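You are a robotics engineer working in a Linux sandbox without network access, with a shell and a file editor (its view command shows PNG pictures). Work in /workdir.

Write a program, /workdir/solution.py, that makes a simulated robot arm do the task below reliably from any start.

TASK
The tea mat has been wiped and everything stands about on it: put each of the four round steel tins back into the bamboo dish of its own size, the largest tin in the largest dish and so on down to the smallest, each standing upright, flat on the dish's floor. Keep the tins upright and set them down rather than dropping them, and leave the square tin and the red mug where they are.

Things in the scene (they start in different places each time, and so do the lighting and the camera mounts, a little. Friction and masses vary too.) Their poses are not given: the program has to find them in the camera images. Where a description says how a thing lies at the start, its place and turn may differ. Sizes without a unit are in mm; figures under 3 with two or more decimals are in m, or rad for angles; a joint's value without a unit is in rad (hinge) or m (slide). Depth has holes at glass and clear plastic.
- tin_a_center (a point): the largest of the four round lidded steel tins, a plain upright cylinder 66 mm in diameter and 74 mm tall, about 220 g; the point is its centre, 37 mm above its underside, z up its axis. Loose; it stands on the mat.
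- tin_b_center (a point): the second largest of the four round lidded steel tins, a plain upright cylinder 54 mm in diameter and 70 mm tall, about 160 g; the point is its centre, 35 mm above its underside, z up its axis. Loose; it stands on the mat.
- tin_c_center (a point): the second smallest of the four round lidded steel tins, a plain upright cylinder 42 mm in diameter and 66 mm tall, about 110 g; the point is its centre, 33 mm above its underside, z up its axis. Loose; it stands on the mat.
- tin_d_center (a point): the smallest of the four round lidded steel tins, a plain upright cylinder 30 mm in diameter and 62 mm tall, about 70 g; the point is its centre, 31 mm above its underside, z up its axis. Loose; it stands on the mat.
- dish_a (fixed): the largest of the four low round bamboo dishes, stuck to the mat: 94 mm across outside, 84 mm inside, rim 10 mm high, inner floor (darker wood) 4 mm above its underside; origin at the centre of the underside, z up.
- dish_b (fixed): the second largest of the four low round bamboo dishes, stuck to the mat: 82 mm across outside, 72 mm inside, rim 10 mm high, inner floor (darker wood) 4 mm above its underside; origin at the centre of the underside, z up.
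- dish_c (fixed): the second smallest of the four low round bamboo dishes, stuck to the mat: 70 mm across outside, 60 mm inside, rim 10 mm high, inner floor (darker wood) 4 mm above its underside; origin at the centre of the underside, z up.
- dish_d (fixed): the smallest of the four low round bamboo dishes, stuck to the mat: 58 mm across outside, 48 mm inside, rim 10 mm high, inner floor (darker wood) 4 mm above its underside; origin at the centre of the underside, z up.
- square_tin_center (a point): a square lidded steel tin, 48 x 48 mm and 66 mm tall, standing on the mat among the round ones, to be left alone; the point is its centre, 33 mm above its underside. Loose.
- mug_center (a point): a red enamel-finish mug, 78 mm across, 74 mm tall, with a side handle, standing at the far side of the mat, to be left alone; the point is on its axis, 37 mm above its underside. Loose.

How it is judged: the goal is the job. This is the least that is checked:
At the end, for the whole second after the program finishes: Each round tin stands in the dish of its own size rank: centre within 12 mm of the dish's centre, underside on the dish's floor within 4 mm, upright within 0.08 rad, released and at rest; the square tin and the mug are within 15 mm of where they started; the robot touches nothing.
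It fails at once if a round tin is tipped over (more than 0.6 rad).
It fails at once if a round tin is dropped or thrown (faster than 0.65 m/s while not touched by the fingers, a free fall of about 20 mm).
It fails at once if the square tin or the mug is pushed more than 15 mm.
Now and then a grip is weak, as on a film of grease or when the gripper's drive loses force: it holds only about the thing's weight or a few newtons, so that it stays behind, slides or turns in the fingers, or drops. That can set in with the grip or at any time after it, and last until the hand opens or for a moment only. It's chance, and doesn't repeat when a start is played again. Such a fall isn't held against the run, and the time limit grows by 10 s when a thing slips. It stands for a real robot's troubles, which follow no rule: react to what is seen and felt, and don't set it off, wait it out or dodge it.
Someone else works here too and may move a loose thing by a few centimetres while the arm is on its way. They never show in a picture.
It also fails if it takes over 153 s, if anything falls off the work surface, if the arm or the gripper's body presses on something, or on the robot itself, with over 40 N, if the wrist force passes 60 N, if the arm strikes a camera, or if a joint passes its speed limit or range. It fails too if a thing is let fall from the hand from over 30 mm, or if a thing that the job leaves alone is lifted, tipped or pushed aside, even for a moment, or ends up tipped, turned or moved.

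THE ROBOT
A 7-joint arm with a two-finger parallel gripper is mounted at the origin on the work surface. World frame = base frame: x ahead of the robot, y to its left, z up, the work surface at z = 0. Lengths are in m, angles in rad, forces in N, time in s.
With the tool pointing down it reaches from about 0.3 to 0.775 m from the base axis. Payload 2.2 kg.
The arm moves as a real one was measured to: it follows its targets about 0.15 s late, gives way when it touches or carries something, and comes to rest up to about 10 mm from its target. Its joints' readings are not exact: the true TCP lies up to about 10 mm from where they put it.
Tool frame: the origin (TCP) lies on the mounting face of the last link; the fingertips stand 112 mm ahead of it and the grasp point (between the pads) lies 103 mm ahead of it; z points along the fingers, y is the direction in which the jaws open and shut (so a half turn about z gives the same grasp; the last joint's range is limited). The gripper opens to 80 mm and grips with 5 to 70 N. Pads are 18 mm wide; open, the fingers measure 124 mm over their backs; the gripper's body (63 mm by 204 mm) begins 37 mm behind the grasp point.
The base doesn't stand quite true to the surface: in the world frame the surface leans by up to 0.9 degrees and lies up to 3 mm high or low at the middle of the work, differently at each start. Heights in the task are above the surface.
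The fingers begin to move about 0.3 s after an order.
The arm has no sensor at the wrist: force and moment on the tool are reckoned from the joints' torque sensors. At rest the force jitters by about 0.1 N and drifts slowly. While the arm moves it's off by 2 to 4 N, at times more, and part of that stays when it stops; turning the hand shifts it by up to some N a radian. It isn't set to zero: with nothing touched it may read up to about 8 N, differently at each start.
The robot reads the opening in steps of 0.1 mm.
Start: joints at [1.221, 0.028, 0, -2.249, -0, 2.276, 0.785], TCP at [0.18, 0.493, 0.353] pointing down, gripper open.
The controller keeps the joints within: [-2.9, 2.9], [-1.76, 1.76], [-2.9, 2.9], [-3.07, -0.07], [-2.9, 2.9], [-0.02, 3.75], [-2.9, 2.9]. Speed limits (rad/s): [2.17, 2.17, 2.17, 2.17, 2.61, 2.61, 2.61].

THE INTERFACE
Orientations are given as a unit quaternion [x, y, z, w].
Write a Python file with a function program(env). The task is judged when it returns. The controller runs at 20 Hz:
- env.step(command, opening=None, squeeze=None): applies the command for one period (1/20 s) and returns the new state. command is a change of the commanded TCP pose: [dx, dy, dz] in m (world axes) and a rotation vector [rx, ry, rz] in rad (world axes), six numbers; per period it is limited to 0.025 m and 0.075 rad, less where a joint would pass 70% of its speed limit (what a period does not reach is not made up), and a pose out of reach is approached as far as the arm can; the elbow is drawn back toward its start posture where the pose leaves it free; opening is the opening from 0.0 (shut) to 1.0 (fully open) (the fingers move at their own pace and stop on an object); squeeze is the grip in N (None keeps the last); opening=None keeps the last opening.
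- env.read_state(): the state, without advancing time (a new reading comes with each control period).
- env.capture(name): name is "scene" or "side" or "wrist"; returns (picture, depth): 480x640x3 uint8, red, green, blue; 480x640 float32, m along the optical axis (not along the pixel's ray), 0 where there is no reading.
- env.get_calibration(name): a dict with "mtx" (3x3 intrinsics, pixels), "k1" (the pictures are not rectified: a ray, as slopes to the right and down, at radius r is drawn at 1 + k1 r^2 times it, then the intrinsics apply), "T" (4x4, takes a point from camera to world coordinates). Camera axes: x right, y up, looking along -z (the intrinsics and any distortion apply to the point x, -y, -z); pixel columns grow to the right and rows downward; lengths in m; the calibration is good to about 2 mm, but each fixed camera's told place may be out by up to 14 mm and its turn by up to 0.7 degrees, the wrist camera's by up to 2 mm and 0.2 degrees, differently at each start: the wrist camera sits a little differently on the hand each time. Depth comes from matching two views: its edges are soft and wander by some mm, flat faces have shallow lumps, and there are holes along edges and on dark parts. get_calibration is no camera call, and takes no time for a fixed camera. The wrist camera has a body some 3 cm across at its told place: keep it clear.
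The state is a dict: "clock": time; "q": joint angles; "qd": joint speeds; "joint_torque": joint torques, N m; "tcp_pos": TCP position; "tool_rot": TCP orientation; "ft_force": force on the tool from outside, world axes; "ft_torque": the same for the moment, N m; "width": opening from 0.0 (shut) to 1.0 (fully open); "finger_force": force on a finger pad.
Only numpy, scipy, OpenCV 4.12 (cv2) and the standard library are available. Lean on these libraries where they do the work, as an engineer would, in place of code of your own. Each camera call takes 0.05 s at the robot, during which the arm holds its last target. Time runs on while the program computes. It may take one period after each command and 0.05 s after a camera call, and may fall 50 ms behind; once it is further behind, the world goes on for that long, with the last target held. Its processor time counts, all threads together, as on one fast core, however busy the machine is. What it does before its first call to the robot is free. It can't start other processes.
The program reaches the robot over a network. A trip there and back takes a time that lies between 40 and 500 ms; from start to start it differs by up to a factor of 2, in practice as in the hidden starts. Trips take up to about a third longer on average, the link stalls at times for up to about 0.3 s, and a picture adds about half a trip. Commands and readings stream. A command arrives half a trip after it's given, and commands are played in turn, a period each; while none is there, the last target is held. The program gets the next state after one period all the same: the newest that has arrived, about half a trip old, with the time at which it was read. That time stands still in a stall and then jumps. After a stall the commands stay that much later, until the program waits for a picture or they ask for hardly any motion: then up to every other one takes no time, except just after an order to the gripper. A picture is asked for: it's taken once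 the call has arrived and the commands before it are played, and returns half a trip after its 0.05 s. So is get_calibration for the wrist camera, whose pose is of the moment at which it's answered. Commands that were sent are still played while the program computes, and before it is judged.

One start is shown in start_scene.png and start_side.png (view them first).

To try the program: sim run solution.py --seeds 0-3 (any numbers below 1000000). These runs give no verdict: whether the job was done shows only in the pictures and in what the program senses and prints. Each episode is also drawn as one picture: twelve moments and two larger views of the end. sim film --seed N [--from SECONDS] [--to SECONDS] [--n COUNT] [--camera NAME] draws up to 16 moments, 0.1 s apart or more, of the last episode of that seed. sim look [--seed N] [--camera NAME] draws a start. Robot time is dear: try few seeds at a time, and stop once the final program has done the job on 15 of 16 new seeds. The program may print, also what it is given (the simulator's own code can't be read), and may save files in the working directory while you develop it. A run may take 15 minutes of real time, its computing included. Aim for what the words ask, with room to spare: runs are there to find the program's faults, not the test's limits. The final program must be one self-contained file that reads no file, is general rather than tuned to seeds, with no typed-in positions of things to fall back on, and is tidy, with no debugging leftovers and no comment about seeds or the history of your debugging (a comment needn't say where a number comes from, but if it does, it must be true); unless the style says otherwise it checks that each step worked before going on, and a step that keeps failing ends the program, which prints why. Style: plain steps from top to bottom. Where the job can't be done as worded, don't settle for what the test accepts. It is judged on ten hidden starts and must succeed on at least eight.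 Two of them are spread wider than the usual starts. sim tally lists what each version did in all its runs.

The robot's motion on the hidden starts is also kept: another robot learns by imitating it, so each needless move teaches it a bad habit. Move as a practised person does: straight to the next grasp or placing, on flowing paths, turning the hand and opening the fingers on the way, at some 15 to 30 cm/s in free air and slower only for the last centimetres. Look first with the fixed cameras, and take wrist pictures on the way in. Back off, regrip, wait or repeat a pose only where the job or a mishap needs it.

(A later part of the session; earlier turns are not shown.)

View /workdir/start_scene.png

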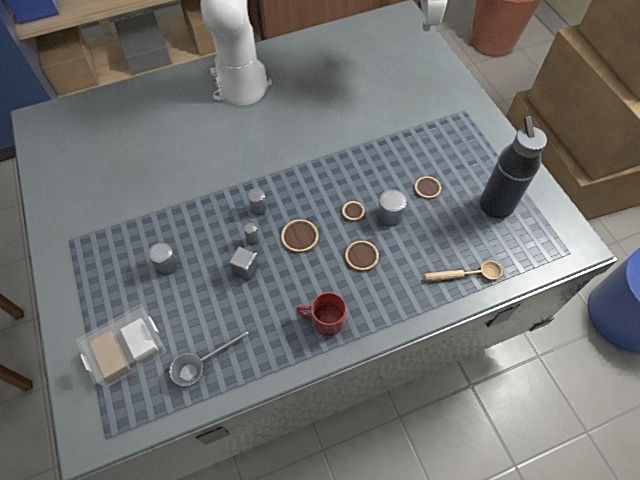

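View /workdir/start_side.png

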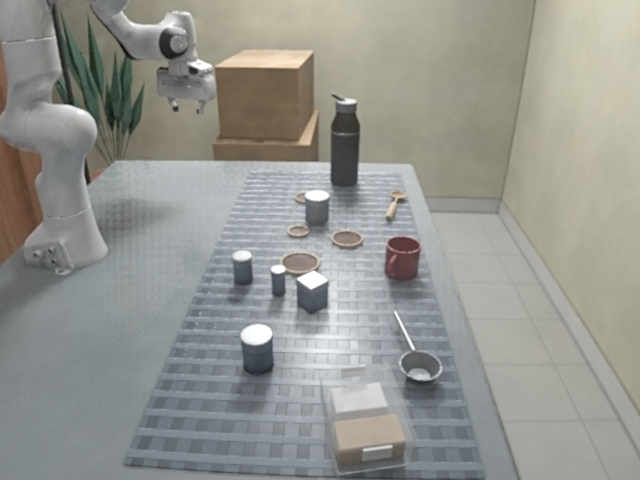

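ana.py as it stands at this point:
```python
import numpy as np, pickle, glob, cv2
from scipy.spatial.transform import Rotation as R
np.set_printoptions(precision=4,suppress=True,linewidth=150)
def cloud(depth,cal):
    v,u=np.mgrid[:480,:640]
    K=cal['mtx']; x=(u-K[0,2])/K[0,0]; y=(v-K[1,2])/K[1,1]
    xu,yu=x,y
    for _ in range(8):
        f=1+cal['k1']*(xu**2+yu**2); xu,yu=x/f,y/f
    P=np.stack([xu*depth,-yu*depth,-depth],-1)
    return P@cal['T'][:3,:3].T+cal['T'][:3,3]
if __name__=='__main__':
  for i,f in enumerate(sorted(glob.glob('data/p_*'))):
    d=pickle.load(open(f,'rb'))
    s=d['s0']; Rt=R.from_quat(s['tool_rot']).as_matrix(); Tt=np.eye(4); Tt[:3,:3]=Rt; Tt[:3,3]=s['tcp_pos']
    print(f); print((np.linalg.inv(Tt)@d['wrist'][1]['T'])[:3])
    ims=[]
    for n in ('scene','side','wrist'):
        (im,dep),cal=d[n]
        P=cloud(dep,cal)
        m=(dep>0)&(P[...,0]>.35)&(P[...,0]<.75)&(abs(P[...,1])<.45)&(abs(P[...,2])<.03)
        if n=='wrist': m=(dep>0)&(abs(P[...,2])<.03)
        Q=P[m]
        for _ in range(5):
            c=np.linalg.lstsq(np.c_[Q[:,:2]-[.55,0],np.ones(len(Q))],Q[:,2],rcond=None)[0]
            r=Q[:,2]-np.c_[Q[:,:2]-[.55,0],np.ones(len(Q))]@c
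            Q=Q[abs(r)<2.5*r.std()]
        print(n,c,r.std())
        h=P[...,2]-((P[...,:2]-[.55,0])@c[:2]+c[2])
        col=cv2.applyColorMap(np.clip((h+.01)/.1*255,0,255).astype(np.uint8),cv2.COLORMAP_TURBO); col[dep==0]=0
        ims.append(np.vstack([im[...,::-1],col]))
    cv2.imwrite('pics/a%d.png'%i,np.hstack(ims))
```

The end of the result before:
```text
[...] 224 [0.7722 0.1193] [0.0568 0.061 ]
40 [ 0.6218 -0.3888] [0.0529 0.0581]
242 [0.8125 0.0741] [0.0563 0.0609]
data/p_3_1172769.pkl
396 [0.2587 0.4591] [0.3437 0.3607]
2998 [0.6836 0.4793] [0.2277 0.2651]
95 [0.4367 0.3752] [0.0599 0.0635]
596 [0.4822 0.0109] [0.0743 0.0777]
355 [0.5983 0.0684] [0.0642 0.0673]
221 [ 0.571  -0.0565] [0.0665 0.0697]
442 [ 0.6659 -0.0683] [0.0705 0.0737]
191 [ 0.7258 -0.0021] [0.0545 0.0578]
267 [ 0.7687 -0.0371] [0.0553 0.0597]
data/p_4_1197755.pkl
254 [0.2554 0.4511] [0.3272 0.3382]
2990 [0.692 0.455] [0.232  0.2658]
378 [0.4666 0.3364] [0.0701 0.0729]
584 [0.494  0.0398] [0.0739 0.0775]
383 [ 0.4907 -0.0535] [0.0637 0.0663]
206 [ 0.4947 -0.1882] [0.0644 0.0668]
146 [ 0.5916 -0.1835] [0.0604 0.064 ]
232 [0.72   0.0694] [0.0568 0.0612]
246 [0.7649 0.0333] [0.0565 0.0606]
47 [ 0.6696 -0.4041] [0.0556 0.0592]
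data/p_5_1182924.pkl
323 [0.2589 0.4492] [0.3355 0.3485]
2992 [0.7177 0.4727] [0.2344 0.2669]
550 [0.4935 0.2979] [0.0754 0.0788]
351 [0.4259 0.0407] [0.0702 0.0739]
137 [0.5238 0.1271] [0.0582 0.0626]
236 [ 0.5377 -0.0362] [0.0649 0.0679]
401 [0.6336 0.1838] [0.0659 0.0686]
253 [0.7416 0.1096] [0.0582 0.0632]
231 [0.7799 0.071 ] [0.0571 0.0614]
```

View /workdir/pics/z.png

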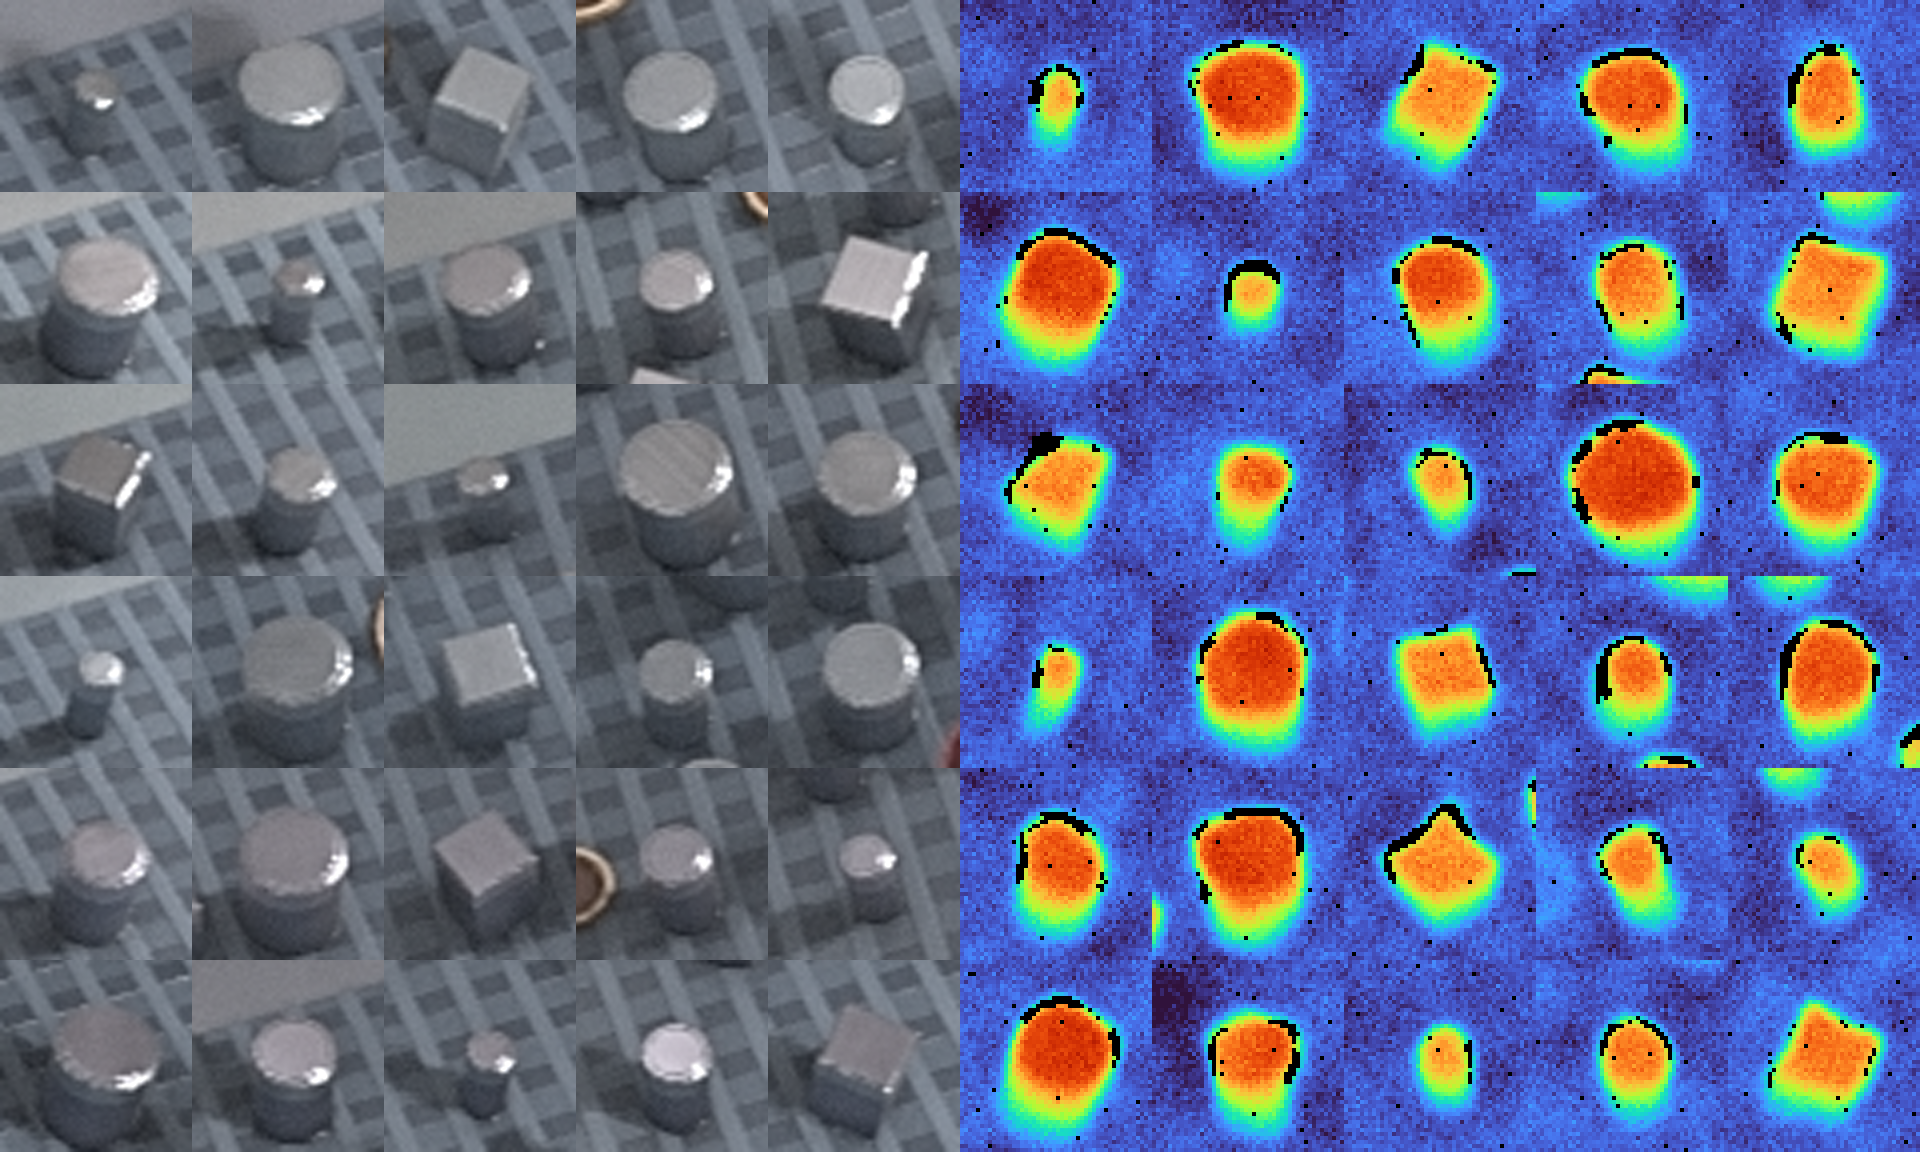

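```bash
cd /workdir; cat > probe2.py <<'E'
import numpy as np, pickle, cv2
from scipy.spatial.transform import Rotation as R
def cloud(depth,cal):
    v,u=np.mgrid[:480,:640]
    K=cal['mtx']; x=(u-K[0,2])/K[0,0]; y=(v-K[1,2])/K[1,1]
    xu,yu=x,y
    for _ in range(5):
        f=1+cal['k1']*(xu**2+yu**2); xu,yu=x/f,y/f
    P=np.stack([xu*depth,-yu*depth,-depth],-1)
    return P@cal['T'][:3,:3].T+cal['T'][:3,3]
def heights(P,dep):
    m=(dep>0)&(P[...,0]>.35)&(P[...,0]<.75)&(abs(P[...,1])<.45)&(abs(P[...,2])<.035)
    Q=P[m][::7]
    for _ in range(6):
        A=np.c_[Q[:,:2]-[.55,0],np.ones(len(Q))]
        c=np.linalg.lstsq(A,Q[:,2],rcond=None)[0]; r=Q[:,2]-A@c
        Q=Q[abs(r)<2*r.std()]
    return P[...,2]-((P[...,:2]-[.55,0])@c[:2]+c[2]),c
def program(env):
    log=[];pics=[]
    s=env.read_state()
    cmd=np.r_[s['tcp_pos'],1.221]
    def step(t,op=None,sq=None):
        d=t-cmd; cmd[:]=t
        log.append((t.copy(),env.step([*d[:3],0,0,d[3]],op,sq),op))
    def move(t,v=.25,op=None):
        t=np.array(t,float); a=cmd.copy(); n=int(max(np.linalg.norm(t[:3]-a[:3])/v*1.57,abs(t[3]-a[3])/1.2*1.57,.5)*20)
        for i in range(1,n+1): step(a+(t-a)*(1-np.cos(np.pi*i/n))/2,op)
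    def hold(n,op=None,sq=None):
        for i in range(n): step(cmd.copy(),op,sq)
    def cap(n):
        s0=env.read_state(); p=env.capture(n); s1=env.read_state(); c=env.get_calibration(n); s2=env.read_state()
        pics.append((n,p,c,s0,s1,s2,len(log))); return p,c
    (im,dep),cal=cap('scene'); P=cloud(dep,cal); h,c=heights(P,dep)
    ws=(dep>0)&(P[...,0]>.33)&(P[...,0]<.7)&(abs(P[...,1])<.4)
    n,lab,st,ce=cv2.connectedComponentsWithStats((ws&(h>.05)&(h<.09)).astype(np.uint8))
    k=max(range(1,n),key=lambda k:np.median(h[lab==k])*(st[k,4]>100)); tin=P[lab==k].mean(0)[:2]
    warm=ws&(im[...,0].astype(int)>im[...,2].astype(int)+8)&(h<.02)
    n,lab,st,ce=cv2.connectedComponentsWithStats(warm.astype(np.uint8))
    k=1+np.argmax(st[1:,4]); dish=P[lab==k].mean(0)[:2]
    print(tin,dish)
    yaw=np.arctan2(tin[1],tin[0])
    move([*tin,.235,yaw]); cap('wrist'); (im,dep),cal=cap('wrist')
    P=cloud(dep,cal); h,c=heights(P,dep)
    m=(dep>0)&(h>.068)&(h<.082)&(np.linalg.norm(P[...,:2]-tin,axis=-1)<.06)
    (x,y),r=cv2.minEnclosingCircle(P[m][:,:2].astype(np.float32)); print(x,y,r,c)
    z0=np.array([x-.55,y,1])@c
    off=cmd[:3]-env.read_state()['tcp_pos']; print('off',off)
    move([x+off[0],y+off[1],.215,yaw]); hold(8); cap('wrist')
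    move([x+off[0],y+off[1],z0+.155+off[2],yaw],.12); hold(10); cap('wrist')
    hold(25,0.,30); cap('wrist')
    move([*cmd[:2],.265,yaw]); hold(8); cap('wrist')
    move([*dish,.265,yaw]); move([*dish,.195,yaw]); cap('wrist'); cap('wrist'); cap('scene'); cap('side')
    for i in range(50): step(cmd+[0,0,-.001,0])
    hold(5);cap('wrist'); hold(20,1.)
    move([*dish,.26,yaw]); hold(5); cap('wrist')
    pickle.dump((log,pics),open('data/q_%d.pkl'%int(abs(pics[0][2]['T'][0,3])*1e6),'wb'))
E
sim run probe2.py --seeds 0-1; ls data pics
```

```text
seed 0: ran (22.8 s)
  peaks (forces smoothed over 0.04 s; joint_speed as a share of its limit): {'wrist_N': 24.31, 'joint_speed': 0.36}
  printed:
    [0.48198078 0.01092292] [0.44299068 0.13200717]
    0.48691436648368835 0.008512591011822224 0.03560303896665573 [0.01769593 0.00440615 0.0114198 ]
    off [ 0.0039561  -0.00118451 -0.00182844]
seed 1: ran (20.6 s)
  peaks (forces smoothed over 0.04 s; joint_speed as a share of its limit): {'wrist_N': 22.23, 'joint_speed': 0.42}
  printed:
    [0.44066269 0.05281807] [0.63951839 0.09837077]
    0.42880508303642273 0.05555177107453346 0.03631153702735901 [ 0.00610809 -0.00389929  0.00860384]
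    off [ 0.00387172 -0.00088166 -0.00189033]
seed 0 drawn, picture: /workdir/pics/film_8_0.png
seed 1 drawn, picture: /workdir/pics/film_8_1.png
2 run
data:
p_0_1192372.pkl
p_1_1174178.pkl
p_2_1186228.pkl
p_3_1172769.pkl
p_4_1197755.pkl
p_5_1182924.pkl
q_1172769.pkl
q_1192372.pkl

pics:
a0.png
a1.png
a2.png
a3.png
a4.png
a5.png
film_8_0.png
film_8_1.png
look_1.png
look_2.png
look_3.png
look_4.png
z.png
```

```bash
cd /workdir; cat > ana3.py <<'E'
from ana import *
from probe2 import heights
log,pics=pickle.load(open('data/q_1172769.pkl','rb'))
for i,(t,s,op) in enumerate(log):
    rv=(R.from_quat(s['tool_rot'])*(R.from_euler('z',t[3])*R.from_euler('x',np.pi)).inv()).as_rotvec()
    if i%2==0: print(i,'%.2f'%s['clock'],np.round(t[:3]*1e3,1),np.round((s['tcp_pos']-t[:3])*1e3,1),np.round(rv*1e3),np.round(s['ft_force'],1),'%.1f %.1f'%(s['width']*80,s['finger_force']),op)
ims=[];hs=[]
for n,(im,dep),cal,s0,s1,s2,k in pics:
    print(n,k,s0['clock'],s1['clock'],s2['clock'],s0['tcp_pos'],s1['tcp_pos'],s2['tcp_pos'])
    P=cloud(dep,cal);h,c=heights(P,dep);print(c)
    col=cv2.applyColorMap(np.clip((h+.01)/.1*255,0,255).astype(np.uint8),cv2.COLORMAP_TURBO); col[dep==0]=0
    ims.append(im[...,::-1]);hs.append(col)
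for nm,sel in (('w1',[1,3,5]),('w2',[6,7,12]),('w3',[9,10,11])):
    cv2.imwrite('pics/%s.png'%nm,np.vstack([np.hstack([ims[i] for i in sel]),np.hstack([hs[i] for i in sel])]))
E
python3 ana3.py
```

View /workdir/pics/w1.png

View /workdir/pics/w2.png

View /workdir/pics/w3.png

```text
0 0.33 [179.8 492.3 352.7] [-0.1  0.2  0. ] [-2.  1.  1.] [ 1.9  1.8 -3.1] 80.0 0.0 None
2 0.43 [181.  490.5 352.2] [-1.3  2.1  0.5] [-2.  1.  5.] [ 1.9  1.8 -3.1] 80.0 0.0 None
4 0.54 [183.2 486.8 351.3] [-3.6  5.7  1.4] [-2.  1. 14.] [ 1.9  1.8 -3.1] 80.0 0.0 None
6 0.63 [186.7 481.4 350. ] [-7.  11.1  2.7] [-2.  1. 28.] [ 1.9  1.8 -3.2] 80.0 0.0 None
8 0.73 [191.2 474.2 348.2] [-11.5  18.2   4.4] [-2.  1. 45.] [ 1.9  2.1 -3.1] 80.0 0.0 None
10 0.84 [196.7 465.3 346.1] [-15.8  25.9   5.5] [-4.  2. 65.] [ 1.6  2.5 -2.4] 80.0 0.0 None
12 0.93 [203.3 454.8 343.5] [-19.8  34.1   6.2] [-8.  3. 85.] [ 1.6  2.3 -3. ] 80.0 0.0 None
14 1.03 [210.9 442.8 340.5] [-22.7  42.    6.1] [-15.   6. 103.] [ 2.3  3.1 -2.8] 80.0 0.0 None
16 1.14 [219.4 429.3 337.2] [-24.7  49.    5.9] [-23.  10. 121.] [ 2.   3.  -4.2] 80.0 0.0 None
18 1.23 [228.7 414.4 333.6] [-28.2  56.5   7.3] [-28.  14. 141.] [ 2.4  2.5 -4.1] 80.0 0.0 None
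20 1.34 [238.8 398.3 329.7] [-30.7  61.5   8.8] [-32.  18. 155.] [ 1.1  2.4 -2.8] 80.0 0.0 None
22 1.43 [249.6 381.1 325.5] [-34.   67.5  10.5] [-33.  20. 171.] [ 1.5  3.6 -3.8] 80.0 0.0 None
24 1.54 [261.  362.9 321. ] [-35.6  70.6  11.3] [-32.  23. 180.] [ 1.1  2.7 -3.5] 80.0 0.0 None
26 1.64 [273.  343.9 316.4] [-37.7  74.3  12.1] [-31.  26. 190.] [ 3.4  2.8 -3.4] 80.0 0.0 None
28 1.74 [285.4 324.1 311.6] [-39.6  77.5  12.8] [-29.  30. 198.] [ 3.4  3.2 -4.7] 80.0 0.0 None
30 1.83 [298.1 303.8 306.6] [-42.1  81.6  13.8] [-27.  33. 209.] [ 2.8  2.7 -3.9] 80.0 0.0 None
32 1.93 [311.1 283.2 301.5] [-43.4  83.6  14.3] [-25.  34. 215.] [ 3.3  2.9 -4.1] 80.0 0.0 None
34 2.04 [324.2 262.2 296.4] [-43.4  83.2  14.4] [-24.  35. 216.] [ 2.9  3.5 -5.1] 80.0 0.0 None
36 2.13 [337.4 241.2 291.3] [-45.2  85.4  15.2] [-22.  36. 223.] [ 2.3  2.9 -5.5] 80.0 0.0 None
38 2.23 [350.6 220.3 286.2] [-45.7  85.4  15.5] [-20.  36. 225.] [ 1.3  2.7 -4.2] 80.0 0.0 None
40 2.33 [363.5 199.6 281.1] [-45.9  84.8  15.7] [-17.  36. 225.] [ 3.   2.2 -4.5] 80.0 0.0 None
42 2.44 [376.3 179.3 276.2] [-44.8  81.7  15.4] [-15.  35. 217.] [ 3.2  2.1 -4.3] 80.0 0.0 None
44 2.53 [388.7 159.6 271.3] [-46.   81.5  16.5] [-12.  34. 216.] [ 2.8  1.1 -3.6] 80.0 0.0 None
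46 2.63 [400.6 140.5 266.7] [-46.5  78.8  18. ] [ -8.  31. 207.] [ 4.8  1.  -4.3] 80.0 0.0 None
48 2.73 [412.  122.3 262.2] [-47.   75.4  20. ] [ -3.  28. 196.] [ 3.8  0.5 -4.9] 80.0 0.0 None
50 2.84 [422.8 105.1 258. ] [-46.   70.3  20.9] [  1.  23. 178.] [ 3.8  0.2 -3.5] 80.0 0.0 None
52 2.94 [432.9  89.  254.1] [-46.1  66.2  20.2] [  1.  19. 167.] [ 5.6  1.2 -3.1] 80.0 0.0 None
54 3.04 [442.3  74.2 250.5] [-45.5  61.8  18.8] [ -1.  15. 158.] [ 5.1  1.6 -3.9] 80.0 0.0 None
56 3.13 [450.7  60.7 247.2] [-44.4  58.8  18.3] [ -6.  12. 153.] [ 4.9 -0.9 -4.6] 80.0 0.0 None
58 3.23 [458.3  48.6 244.2] [-41.4  54.1  17.6] [ -9.  10. 142.] [ 4.9 -0.6 -3.2] 80.0 0.0 None
60 3.33 [464.9  38.1 241.6] [-38.8  50.4  16.7] [ -9.  10. 132.] [ 4.2 -0.3 -3.7] 80.0 0.0 None
62 3.44 [470.5  29.3 239.5] [-33.6  42.5  14.6] [ -9.  11. 110.] [ 3.1 -0.5 -3.6] 80.0 0.0 None
64 3.54 [475.   22.1 237.7] [-29.7  36.8  12.9] [-9. 11. 95.] [ 3.5  0.8 -4.1] 80.0 0.0 None
66 3.64 [478.4  16.6 236.4] [-25.4  30.5  11.2] [-10.  12.  78.] [ 4.2 -1.2 -5.4] 80.0 0.0 None
68 3.73 [480.7  13.  235.5] [-21.5  24.4   9.6] [-10.  13.  62.] [ 4.6 -0.3 -5.1] 80.0 0.0 None
70 3.84 [481.8  11.2 235.1] [-16.5  16.4   7.6] [-11.  14.  42.] [ 4.4 -1.5 -3.8] 80.0 0.0 None
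72 5.20 [482.2  10.8 234.5] [-4.2  1.3  2.3] [-12.  15.  -1.] [ 4.5 -0.4 -3.9] 80.0 0.0 None
74 5.31 [483.8  10.2 230.9] [-5.8  1.9  5.9] [-12.  15.  -1.] [ 4.5 -0.4 -3.9] 80.0 0.0 None
76 5.42 [486.4   9.1 225. ] [-8.4  3.  11.8] [-12.  15.  -1.] [ 4.5 -0.4 -3.9] 80.0 0.0 None
78 5.50 [489.    8.1 219.1] [-11.    4.   17.7] [-12.  15.  -1.] [ 4.5 -0.5 -3.9] 80.0 0.0 None
80 5.61 [490.7   7.4 215.5] [-12.6   4.7  20.9] [-11.  16.  -1.] [ 4.3 -0.3 -3.5] 80.0 0.0 None
82 5.71 [490.9   7.3 215. ] [-12.2   4.2  19.1] [-11.  16.  -4.] [ 4.9 -1.2 -3.4] 80.0 0.0 None
84 5.81 [490.9   7.3 215. ] [-10.5   3.1  14.2] [-11.  16.  -7.] [ 4.5 -0.1 -3.6] 80.0 0.0 None
86 5.92 [490.9   7.3 215. ] [-8.   1.9  7.3] [-13.  17.  -8.] [ 5.2 -1.7 -3.7] 80.0 0.0 None
88 6.00 [490.9   7.3 215. ] [-6.   1.4  3. ] [-14.  18.  -8.] [ 5.3 -0.9 -4. ] 80.0 0.0 None
90 6.74 [490.9   7.3 214.3] [-3.   1.4  1.2] [-8. 19. -9.] [ 5.  -0.5 -4.4] 80.0 0.0 None
92 6.85 [490.9   7.3 208.5] [-3.   1.4  7. ] [-8. 19. -9.] [ 5.  -0.6 -4.4] 80.0 0.0 None
94 6.95 [490.9   7.3 198.4] [-2.9  1.4 17.1] [-8. 19. -9.] [ 4.9 -0.5 -4.4] 80.0 0.0 None
96 7.04 [490.9   7.3 186.2] [-2.9  1.4 29.4] [-8. 19. -9.] [ 4.9 -0.6 -4.3] 80.0 0.0 None
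98 7.14 [490.9   7.3 174.6] [-3.   1.6 40.5] [-7. 19. -9.] [ 4.9 -0.2 -3.7] 80.0 0.0 None
100 7.23 [490.9   7.3 166.5] [-3.2  1.7 45.7] [-8. 20. -8.] [ 5.7  0.2 -3.5] 80.0 0.0 None
102 7.34 [490.9   7.3 163.5] [-3.7  1.6 39.3] [-11.  22.  -8.] [ 5.5 -1.8 -3.7] 80.0 0.0 None
104 7.44 [490.9   7.3 163.5] [-4.8  1.6 27.1] [-13.  23.  -7.] [ 5.6 -2.1 -4.3] 80.0 0.0 None
106 7.54 [490.9   7.3 163.5] [-6.   1.7 14.4] [-15.  24.  -7.] [ 6.  -0.6 -4.2] 80.0 0.0 None
108 7.64 [490.9   7.3 163.5] [-6.1  1.8  4.6] [-16.  24.  -6.] [ 6.  -0.2 -4.8] 80.0 0.0 None
110 7.75 [490.9   7.3 163.5] [-4.7  1.7 -0.1] [-16.  22.  -6.] [ 6.1 -0.1 -4.9] 80.0 0.0 None
112 7.84 [490.9   7.3 163.5] [-3.4  1.6  0. ] [-15.  20.  -7.] [ 6.  -0.1 -3.9] 80.0 0.0 None
114 8.58 [490.9   7.3 163.5] [-2.5  1.4  0.2] [ -8.  19. -10.] [ 6.  -0.4 -3.9] 80.0 0.0 0.0
116 8.68 [490.9   7.3 163.5] [-2.5  1.4  0.2] [ -8.  19. -10.] [ 6.  -0.5 -3.9] 80.0 0.0 0.0
118 8.78 [490.9   7.3 163.5] [-2.5  1.4  0.2] [ -8.  19. -10.] [ 6.  -0.5 -3.9] 80.0 0.0 0.0
120 8.88 [490.9   7.3 163.5] [-2.5  1.4  0.3] [ -8.  19. -10.] [ 6.  -0.4 -3.9] 80.0 0.0 0.0
122 8.98 [490.9   7.3 163.5] [-2.5  1.5  0.2] [ -7.  19. -10.] [ 5.9 -0.7 -3.7] 80.0 0.0 0.0
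124 9.07 [490.9   7.3 163.5] [-2.5  1.5  0.1] [ -6.  19. -10.] [ 5.6 -0.9 -3.7] 77.3 0.0 0.0
126 9.18 [490.9   7.3 163.5] [-2.5  1.5  0.1] [ -4.  19. -11.] [ 5.6 -0.4 -3.7] 67.6 0.2 0.0
128 9.28 [490.9   7.3 163.5] [-2.4  1.4  0.1] [ -3.  19. -11.] [ 5.2 -0.9 -2.2] 65.1 30.0 0.0
130 9.38 [490.9   7.3 163.5] [-2.3  1.3  0.1] [ -2.  19. -12.] [ 5.3 -0.9 -2.2] 65.1 30.0 0.0
132 9.45 [490.9   7.3 163.5] [-2.2  1.2  0.1] [ -1.  19. -13.] [ 5. -1. -2.] 65.1 30.0 0.0
134 9.58 [490.9   7.3 163.5] [-2.1  1.   0.1] [ -0.  19. -13.] [ 4.9 -1.2 -1.7] 65.1 30.0 0.0
136 9.69 [490.9   7.3 163.5] [-2.   1.   0.1] [  0.  19. -12.] [ 4.9 -1.4 -1.5] 65.1 30.0 0.0
138 10.45 [490.9   7.3 165.2] [-1.6  0.8 -1.5] [ 1. 19. -5.] [ 4.7 -1.6 -0.4] 65.1 30.0 None
140 10.53 [490.9   7.3 178.4] [ -1.6   0.8 -14.7] [ 1. 19. -5.] [ 4.6 -1.6 -0.4] 65.1 30.0 None
142 10.65 [490.9   7.3 201.1] [ -1.6   0.8 -37.4] [ 1. 19. -5.] [ 4.7 -1.5 -0.4] 65.1 30.0 None
144 10.74 [490.9   7.3 227.4] [ -1.6   0.8 -63.7] [ 1. 19. -5.] [ 4.9 -1.6 -1.6] 65.1 30.0 None
146 10.85 [490.9   7.3 250.1] [ -0.8   0.9 -85.6] [ 1. 16. -3.] [ 4.7 -1.3 -6.1] 65.1 30.0 None
148 10.94 [490.9   7.3 263.3] [  2.    1.3 -92. ] [0. 3. 2.] [ 4.7 -1.2 -9. ] 65.1 30.0 None
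150 11.05 [490.9   7.3 265. ] [  6.3   2.3 -73.6] [  2. -10.   5.] [ 5.6 -1.4 -8.3] 65.1 30.0 None
152 11.14 [490.9   7.3 265. ] [  8.8   2.9 -48.4] [  6. -16.   6.] [ 4.  -1.4 -6.2] 65.1 30.0 None
154 11.25 [490.9   7.3 265. ] [  8.7   2.8 -18. ] [ 10. -17.   7.] [ 4.  -1.3 -4.8] 65.1 30.0 None
156 11.33 [490.9   7.3 265. ] [ 6.8  2.1 -2.3] [ 12. -16.   6.] [ 3.9 -1.5 -4.4] 65.1 30.0 None
158 12.09 [490.4   8.5 265. ] [-0.5 -0.3 -2.1] [11. -0.  5.] [ 5.2 -0.6 -5.8] 65.1 30.0 None
160 12.19 [486.8  17.8 265. ] [ 3.1 -9.6 -2.1] [11. -0.  5.] [ 5.2 -0.6 -5.8] 65.1 30.0 None
162 12.30 [480.2  35.  265. ] [  9.7 -26.8  -2.1] [11. -0.  5.] [ 5.  -0.5 -5.8] 65.1 30.0 None
164 12.39 [471.6  57.5 265. ] [ 18.3 -49.2  -2.1] [11. -0.  5.] [ 5.1 -0.7 -5.8] 65.1 30.0 None
166 12.49 [462.3  81.8 265. ] [ 27.5 -71.6  -2.2] [11.  0.  5.] [ 6.1 -1.8 -5.5] 65.1 30.0 None
168 12.58 [453.6 104.3 265. ] [ 34.8 -86.6  -3.4] [11.  3.  6.] [ 6.4 -2.2 -5.4] 65.1 30.0 None
170 12.68 [447.  121.5 265. ] [ 37.5 -86.8  -6.3] [12. 12.  8.] [ 5.3 -3.5 -6. ] 65.1 30.0 None
172 12.79 [443.5 130.8 265. ] [ 33.6 -69.   -8.9] [12. 21. 11.] [ 6.4 -1.  -6.8] 65.1 30.0 None
174 12.89 [443.  132.  263.3] [ 24.8 -42.9  -7.4] [11. 26. 14.] [ 5.1 -1.7 -5.8] 65.1 30.0 None
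176 12.99 [443.  132.  250.6] [ 15.1 -19.3   6.4] [10. 27. 15.] [ 4.9 -1.4 -5.8] 65.1 30.0 None
178 13.10 [443. 132. 230.] [ 6.9 -2.4 28.4] [ 8. 27. 14.] [ 5.2  0.5 -5.5] 65.1 30.0 None
180 13.19 [443.  132.  209.4] [ 3.4  3.4 49.6] [ 7. 27. 11.] [ 4.7  0.  -4.8] 65.1 30.0 None
182 13.28 [443.  132.  196.7] [ 1.9  3.  61.2] [ 5. 29.  8.] [ 5.3 -2.1 -5.1] 65.1 30.0 None
184 15.46 [443. 132. 194.] [-0.7 -0.1 -3. ] [ 6. 22.  4.] [ 3.8 -0.8 -5.6] 65.1 30.0 None
186 15.57 [443. 132. 192.] [-0.7 -0.1 -1. ] [ 6. 22.  4.] [ 3.8 -0.8 -5.6] 65.1 30.0 None
188 15.67 [443. 132. 190.] [-0.7 -0.1  1. ] [ 6. 22.  4.] [ 3.8 -0.8 -5.7] 65.1 30.0 None
190 15.77 [443. 132. 188.] [-0.7 -0.1  3. ] [ 6. 22.  4.] [ 3.8 -0.8 -5.6] 65.1 30.0 None
192 15.85 [443. 132. 186.] [-0.7 -0.1  5. ] [ 6. 22.  4.] [ 3.8 -0.8 -5.6] 65.1 30.0 None
194 15.96 [443. 132. 184.] [-0.7 -0.1  7. ] [ 6. 22.  4.] [ 3.8 -0.7 -5.6] 65.1 30.0 None
196 16.07 [443. 132. 182.] [-0.8 -0.4  8.5] [ 6. 23.  3.] [ 4.  -0.6 -5.3] 65.1 30.0 None
198 16.16 [443. 132. 180.] [-1.1 -0.6  9.1] [ 5. 26.  3.] [ 3.9 -0.5 -5.4] 65.1 30.0 None
200 16.27 [443. 132. 178.] [-1.4 -0.9  8.9] [ 4. 27.  2.] [ 4.2 -0.7 -4.6] 65.1 30.0 None
202 16.35 [443. 132. 176.] [-1.6 -1.1  9. ] [ 4. 28.  2.] [ 3.3 -1.  -4.3] 65.1 30.0 None
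204 16.40 [443. 132. 174.] [-1.7 -1.1  9.9] [ 4. 28.  2.] [ 3.4 -1.  -4.8] 65.1 30.0 None
206 16.57 [443. 132. 172.] [-2.1 -1.2  8.4] [ 4. 28.  2.] [ 4.7 -0.5 -5.2] 65.1 30.0 None
208 16.66 [443. 132. 170.] [-2.3 -1.2  8.8] [ 4. 27.  2.] [ 4.3 -0.3 -5.3] 65.1 30.0 None
210 16.76 [443. 132. 168.] [-2.4 -1.2  9.3] [ 4. 27.  2.] [ 4.2 -0.1 -5.6] 65.1 30.0 None
212 16.86 [443. 132. 166.] [-2.6 -1.3  9.9] [ 4. 27.  2.] [ 4.6 -0.4 -5.5] 65.1 30.0 None
214 16.96 [443. 132. 164.] [-2.8 -1.4 10.1] [ 4. 26.  2.] [ 4.3 -1.7 -1.7] 65.1 30.0 None
216 17.07 [443. 132. 162.] [-2.5 -1.4 12. ] [ 5. 24.  2.] [ 4.1 -1.6 -1. ] 65.1 30.0 None
218 17.16 [443. 132. 160.] [-2.4 -1.4 13.9] [ 5. 23.  2.] [ 3.7 -1.7  0.7] 65.1 30.0 None
220 17.26 [443. 132. 158.] [-2.4 -1.4 15.8] [ 5. 22.  2.] [ 3.2 -2.   2.9] 65.1 30.0 None
222 17.36 [443. 132. 156.] [-2.3 -1.4 17.7] [ 5. 22.  2.] [ 2.8 -2.4  4.9] 65.1 30.0 None
224 17.46 [443. 132. 154.] [-2.2 -1.4 19.5] [ 5. 21.  2.] [ 2.2 -2.9  7. ] 65.1 30.0 None
226 17.57 [443. 132. 152.] [-2.  -1.4 21.3] [ 5. 18.  2.] [ 2.5 -3.1  7.6] 65.1 30.0 None
228 17.66 [443. 132. 150.] [-1.7 -1.6 23. ] [ 6. 15.  1.] [ 2.4 -3.4  8.6] 65.1 30.0 None
230 17.76 [443. 132. 148.] [-1.3 -1.7 24.5] [ 7. 11.  1.] [ 2.7 -2.8 10.3] 65.1 30.0 None
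232 17.85 [443. 132. 146.] [-1.  -1.9 26.1] [7. 8. 0.] [ 3.3 -2.3 11.3] 65.1 30.0 None
234 17.96 [443. 132. 145.] [-0.4 -2.1 26.4] [ 8.  3. -0.] [ 4.5 -2.8 12.2] 65.1 30.0 None
236 18.06 [443. 132. 145.] [ 0.3 -2.3 25.8] [ 9. -0. -1.] [ 3.9 -3.5 17.3] 65.1 30.0 None
238 18.16 [443. 132. 145.] [ 0.6 -2.6 25.7] [ 9. -2. -2.] [ 3.7 -3.2 18. ] 65.1 30.0 None
240 18.88 [443. 132. 145.] [ 0.8 -2.6 25.6] [ 9. -4. -2.] [ 3.2 -4.1 20.3] 65.1 30.0 1.0
242 18.98 [443. 132. 145.] [ 0.7 -2.6 25.6] [ 9. -4. -2.] [ 3.2 -4.1 20.3] 65.1 30.0 1.0
244 19.09 [443. 132. 145.] [ 0.7 -2.6 25.6] [ 9. -4. -2.] [ 3.1 -4.1 20.3] 65.1 30.0 1.0
246 19.18 [443. 132. 145.] [ 0.7 -2.6 25.6] [ 9. -4. -2.] [ 3.1 -4.1 20.3] 65.1 30.0 1.0
248 19.29 [443. 132. 145.] [ 0.7 -2.6 25.6] [ 9. -4. -2.] [ 3.1 -4.1 20.2] 65.1 30.0 1.0
250 19.38 [443. 132. 145.] [-0.6 -2.6 22.2] [ 7.  3. -1.] [ 5.  -1.7 -2.8] 68.6 0.0 1.0
252 19.49 [443. 132. 145.] [-0.9 -2.2 14.7] [ 7.  5. -0.] [ 6.3 -2.   9.4] 77.5 0.0 1.0
254 19.58 [443. 132. 145.] [ 0.1 -2.1 14.4] [ 7.  4. -0.] [ 6.8 -0.7  5.2] 79.7 0.0 1.0
256 19.69 [443. 132. 145.] [ 0.  -2.1 14.1] [ 6.  5. -0.] [ 6.5 -1.6  8.6] 80.0 0.0 1.0
258 19.79 [443. 132. 145.] [ 0. -2. 14.] [ 6.  5. -0.] [ 6.5 -1.6  8.6] 80.0 0.0 1.0
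260 19.88 [443.  132.  150.7] [ 0.  -2.   8.4] [ 6.  5. -0.] [ 6.5 -1.6  8.6] 80.0 0.0 None
262 19.98 [443.  132.  166.6] [ 0.  -2.  -7.6] [ 6.  5. -0.] [ 6.5 -1.6  8.6] 80.0 0.0 None
264 20.09 [443.  132.  189.7] [  0.   -2.  -30.7] [ 6.  5. -0.] [ 6.5 -1.5  8.7] 80.0 0.0 None
266 20.18 [443.  132.  215.3] [  0.1  -2.  -56.2] [ 6.  5. -0.] [ 6.  -1.7  8.1] 80.0 0.0 None
268 20.29 [443.  132.  238.4] [  0.6  -1.7 -78.8] [7. 3. 0.] [ 5.6 -1.3 -1.2] 80.0 0.0 None
270 20.39 [443.  132.  254.3] [  1.8  -0.7 -91.2] [ 8. -3.  2.] [ 5.3 -1.4 -5.1] 80.0 0.0 None
272 20.48 [443. 132. 260.] [  4.6   0.7 -85.4] [ 9. -9.  3.] [ 6.7 -1.2 -6.6] 80.0 0.0 None
274 20.58 [443. 132. 260.] [  8.8   2.  -58.1] [  9. -14.   4.] [ 6.3 -0.2 -4.5] 80.0 0.0 None
276 20.68 [443. 132. 260.] [  9.9   2.2 -28.8] [  8. -17.   5.] [ 5.7 -1.2 -4.3] 80.0 0.0 None
scene 0 0.0 0.2917 0.2917 [0.1797 0.4925 0.3527] [0.1797 0.4925 0.3527] [0.1797 0.4925 0.3527]
[-0.0079  0.0167  0.0203]
wrist 72 3.8833 4.2917 4.525 [0.4675 0.0244 0.2418] [0.4778 0.0116 0.2369] [0.478  0.0122 0.2368]
[0.0172 0.0056 0.0101]
wrist 72 4.525 4.925 5.1583 [0.478  0.0122 0.2368] [0.478  0.0121 0.2368] [0.478  0.0121 0.2368]
[0.0177 0.0044 0.0114]
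wrist 90 6.0583 6.4583 6.7 [0.486  0.0086 0.2162] [0.4879 0.0087 0.2156] [0.4879 0.0087 0.2155]
[0.0175 0.0075 0.011 ]
wrist 113 7.8417 8.2583 8.4833 [0.4874 0.0089 0.1635] [0.4884 0.0087 0.1638] [0.4884 0.0087 0.1638]
[0.0165 0.0085 0.011 ]
wrist 138 9.7333 10.15 10.3917 [0.4889 0.0083 0.1637] [0.4892 0.0081 0.1637] [0.4893 0.0081 0.1637]
[0.017  0.0059 0.0113]
wrist 158 11.4 11.8 12.05 [0.4953 0.0089 0.2674] [0.4899 0.0083 0.2629] [0.4899 0.0082 0.2629]
[0.0185 0.0021 0.0116]
wrist 184 13.3417 13.75 13.975 [0.4432 0.1339 0.2553] [0.4372 0.1305 0.19  ] [0.4421 0.1319 0.1908]
[ 0.0275  0.0129 -0.0115]
wrist 184 13.975 14.3917 14.6167 [0.4421 0.1319 0.1908] [0.4423 0.132  0.191 ] [0.4423 0.1319 0.191 ]
[0.0194 0.0103 0.0119]
scene 184 14.6167 15.0 15.0 [0.4423 0.1319 0.191 ] [0.4423 0.1319 0.191 ] [0.4423 0.1319 0.191 ]
[-0.0068  0.0161  0.0202]
side 184 15.0 15.4 15.4 [0.4423 0.1319 0.191 ] [0.4423 0.1319 0.191 ] [0.4423 0.1319 0.191 ]
[-0.0097  0.0129  0.0065]
wrist 239 18.1583 18.5583 18.7917 [0.4436 0.1294 0.1707] [0.4438 0.1294 0.1706] [0.4437 0.1294 0.1706]
[0.0181 0.0109 0.0112]
wrist 278 20.7417 21.15 21.3833 [0.4523 0.134  0.2459] [0.443  0.1315 0.2597] [0.443  0.1315 0.2597]
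[0.0152 0.007  0.0101]
```

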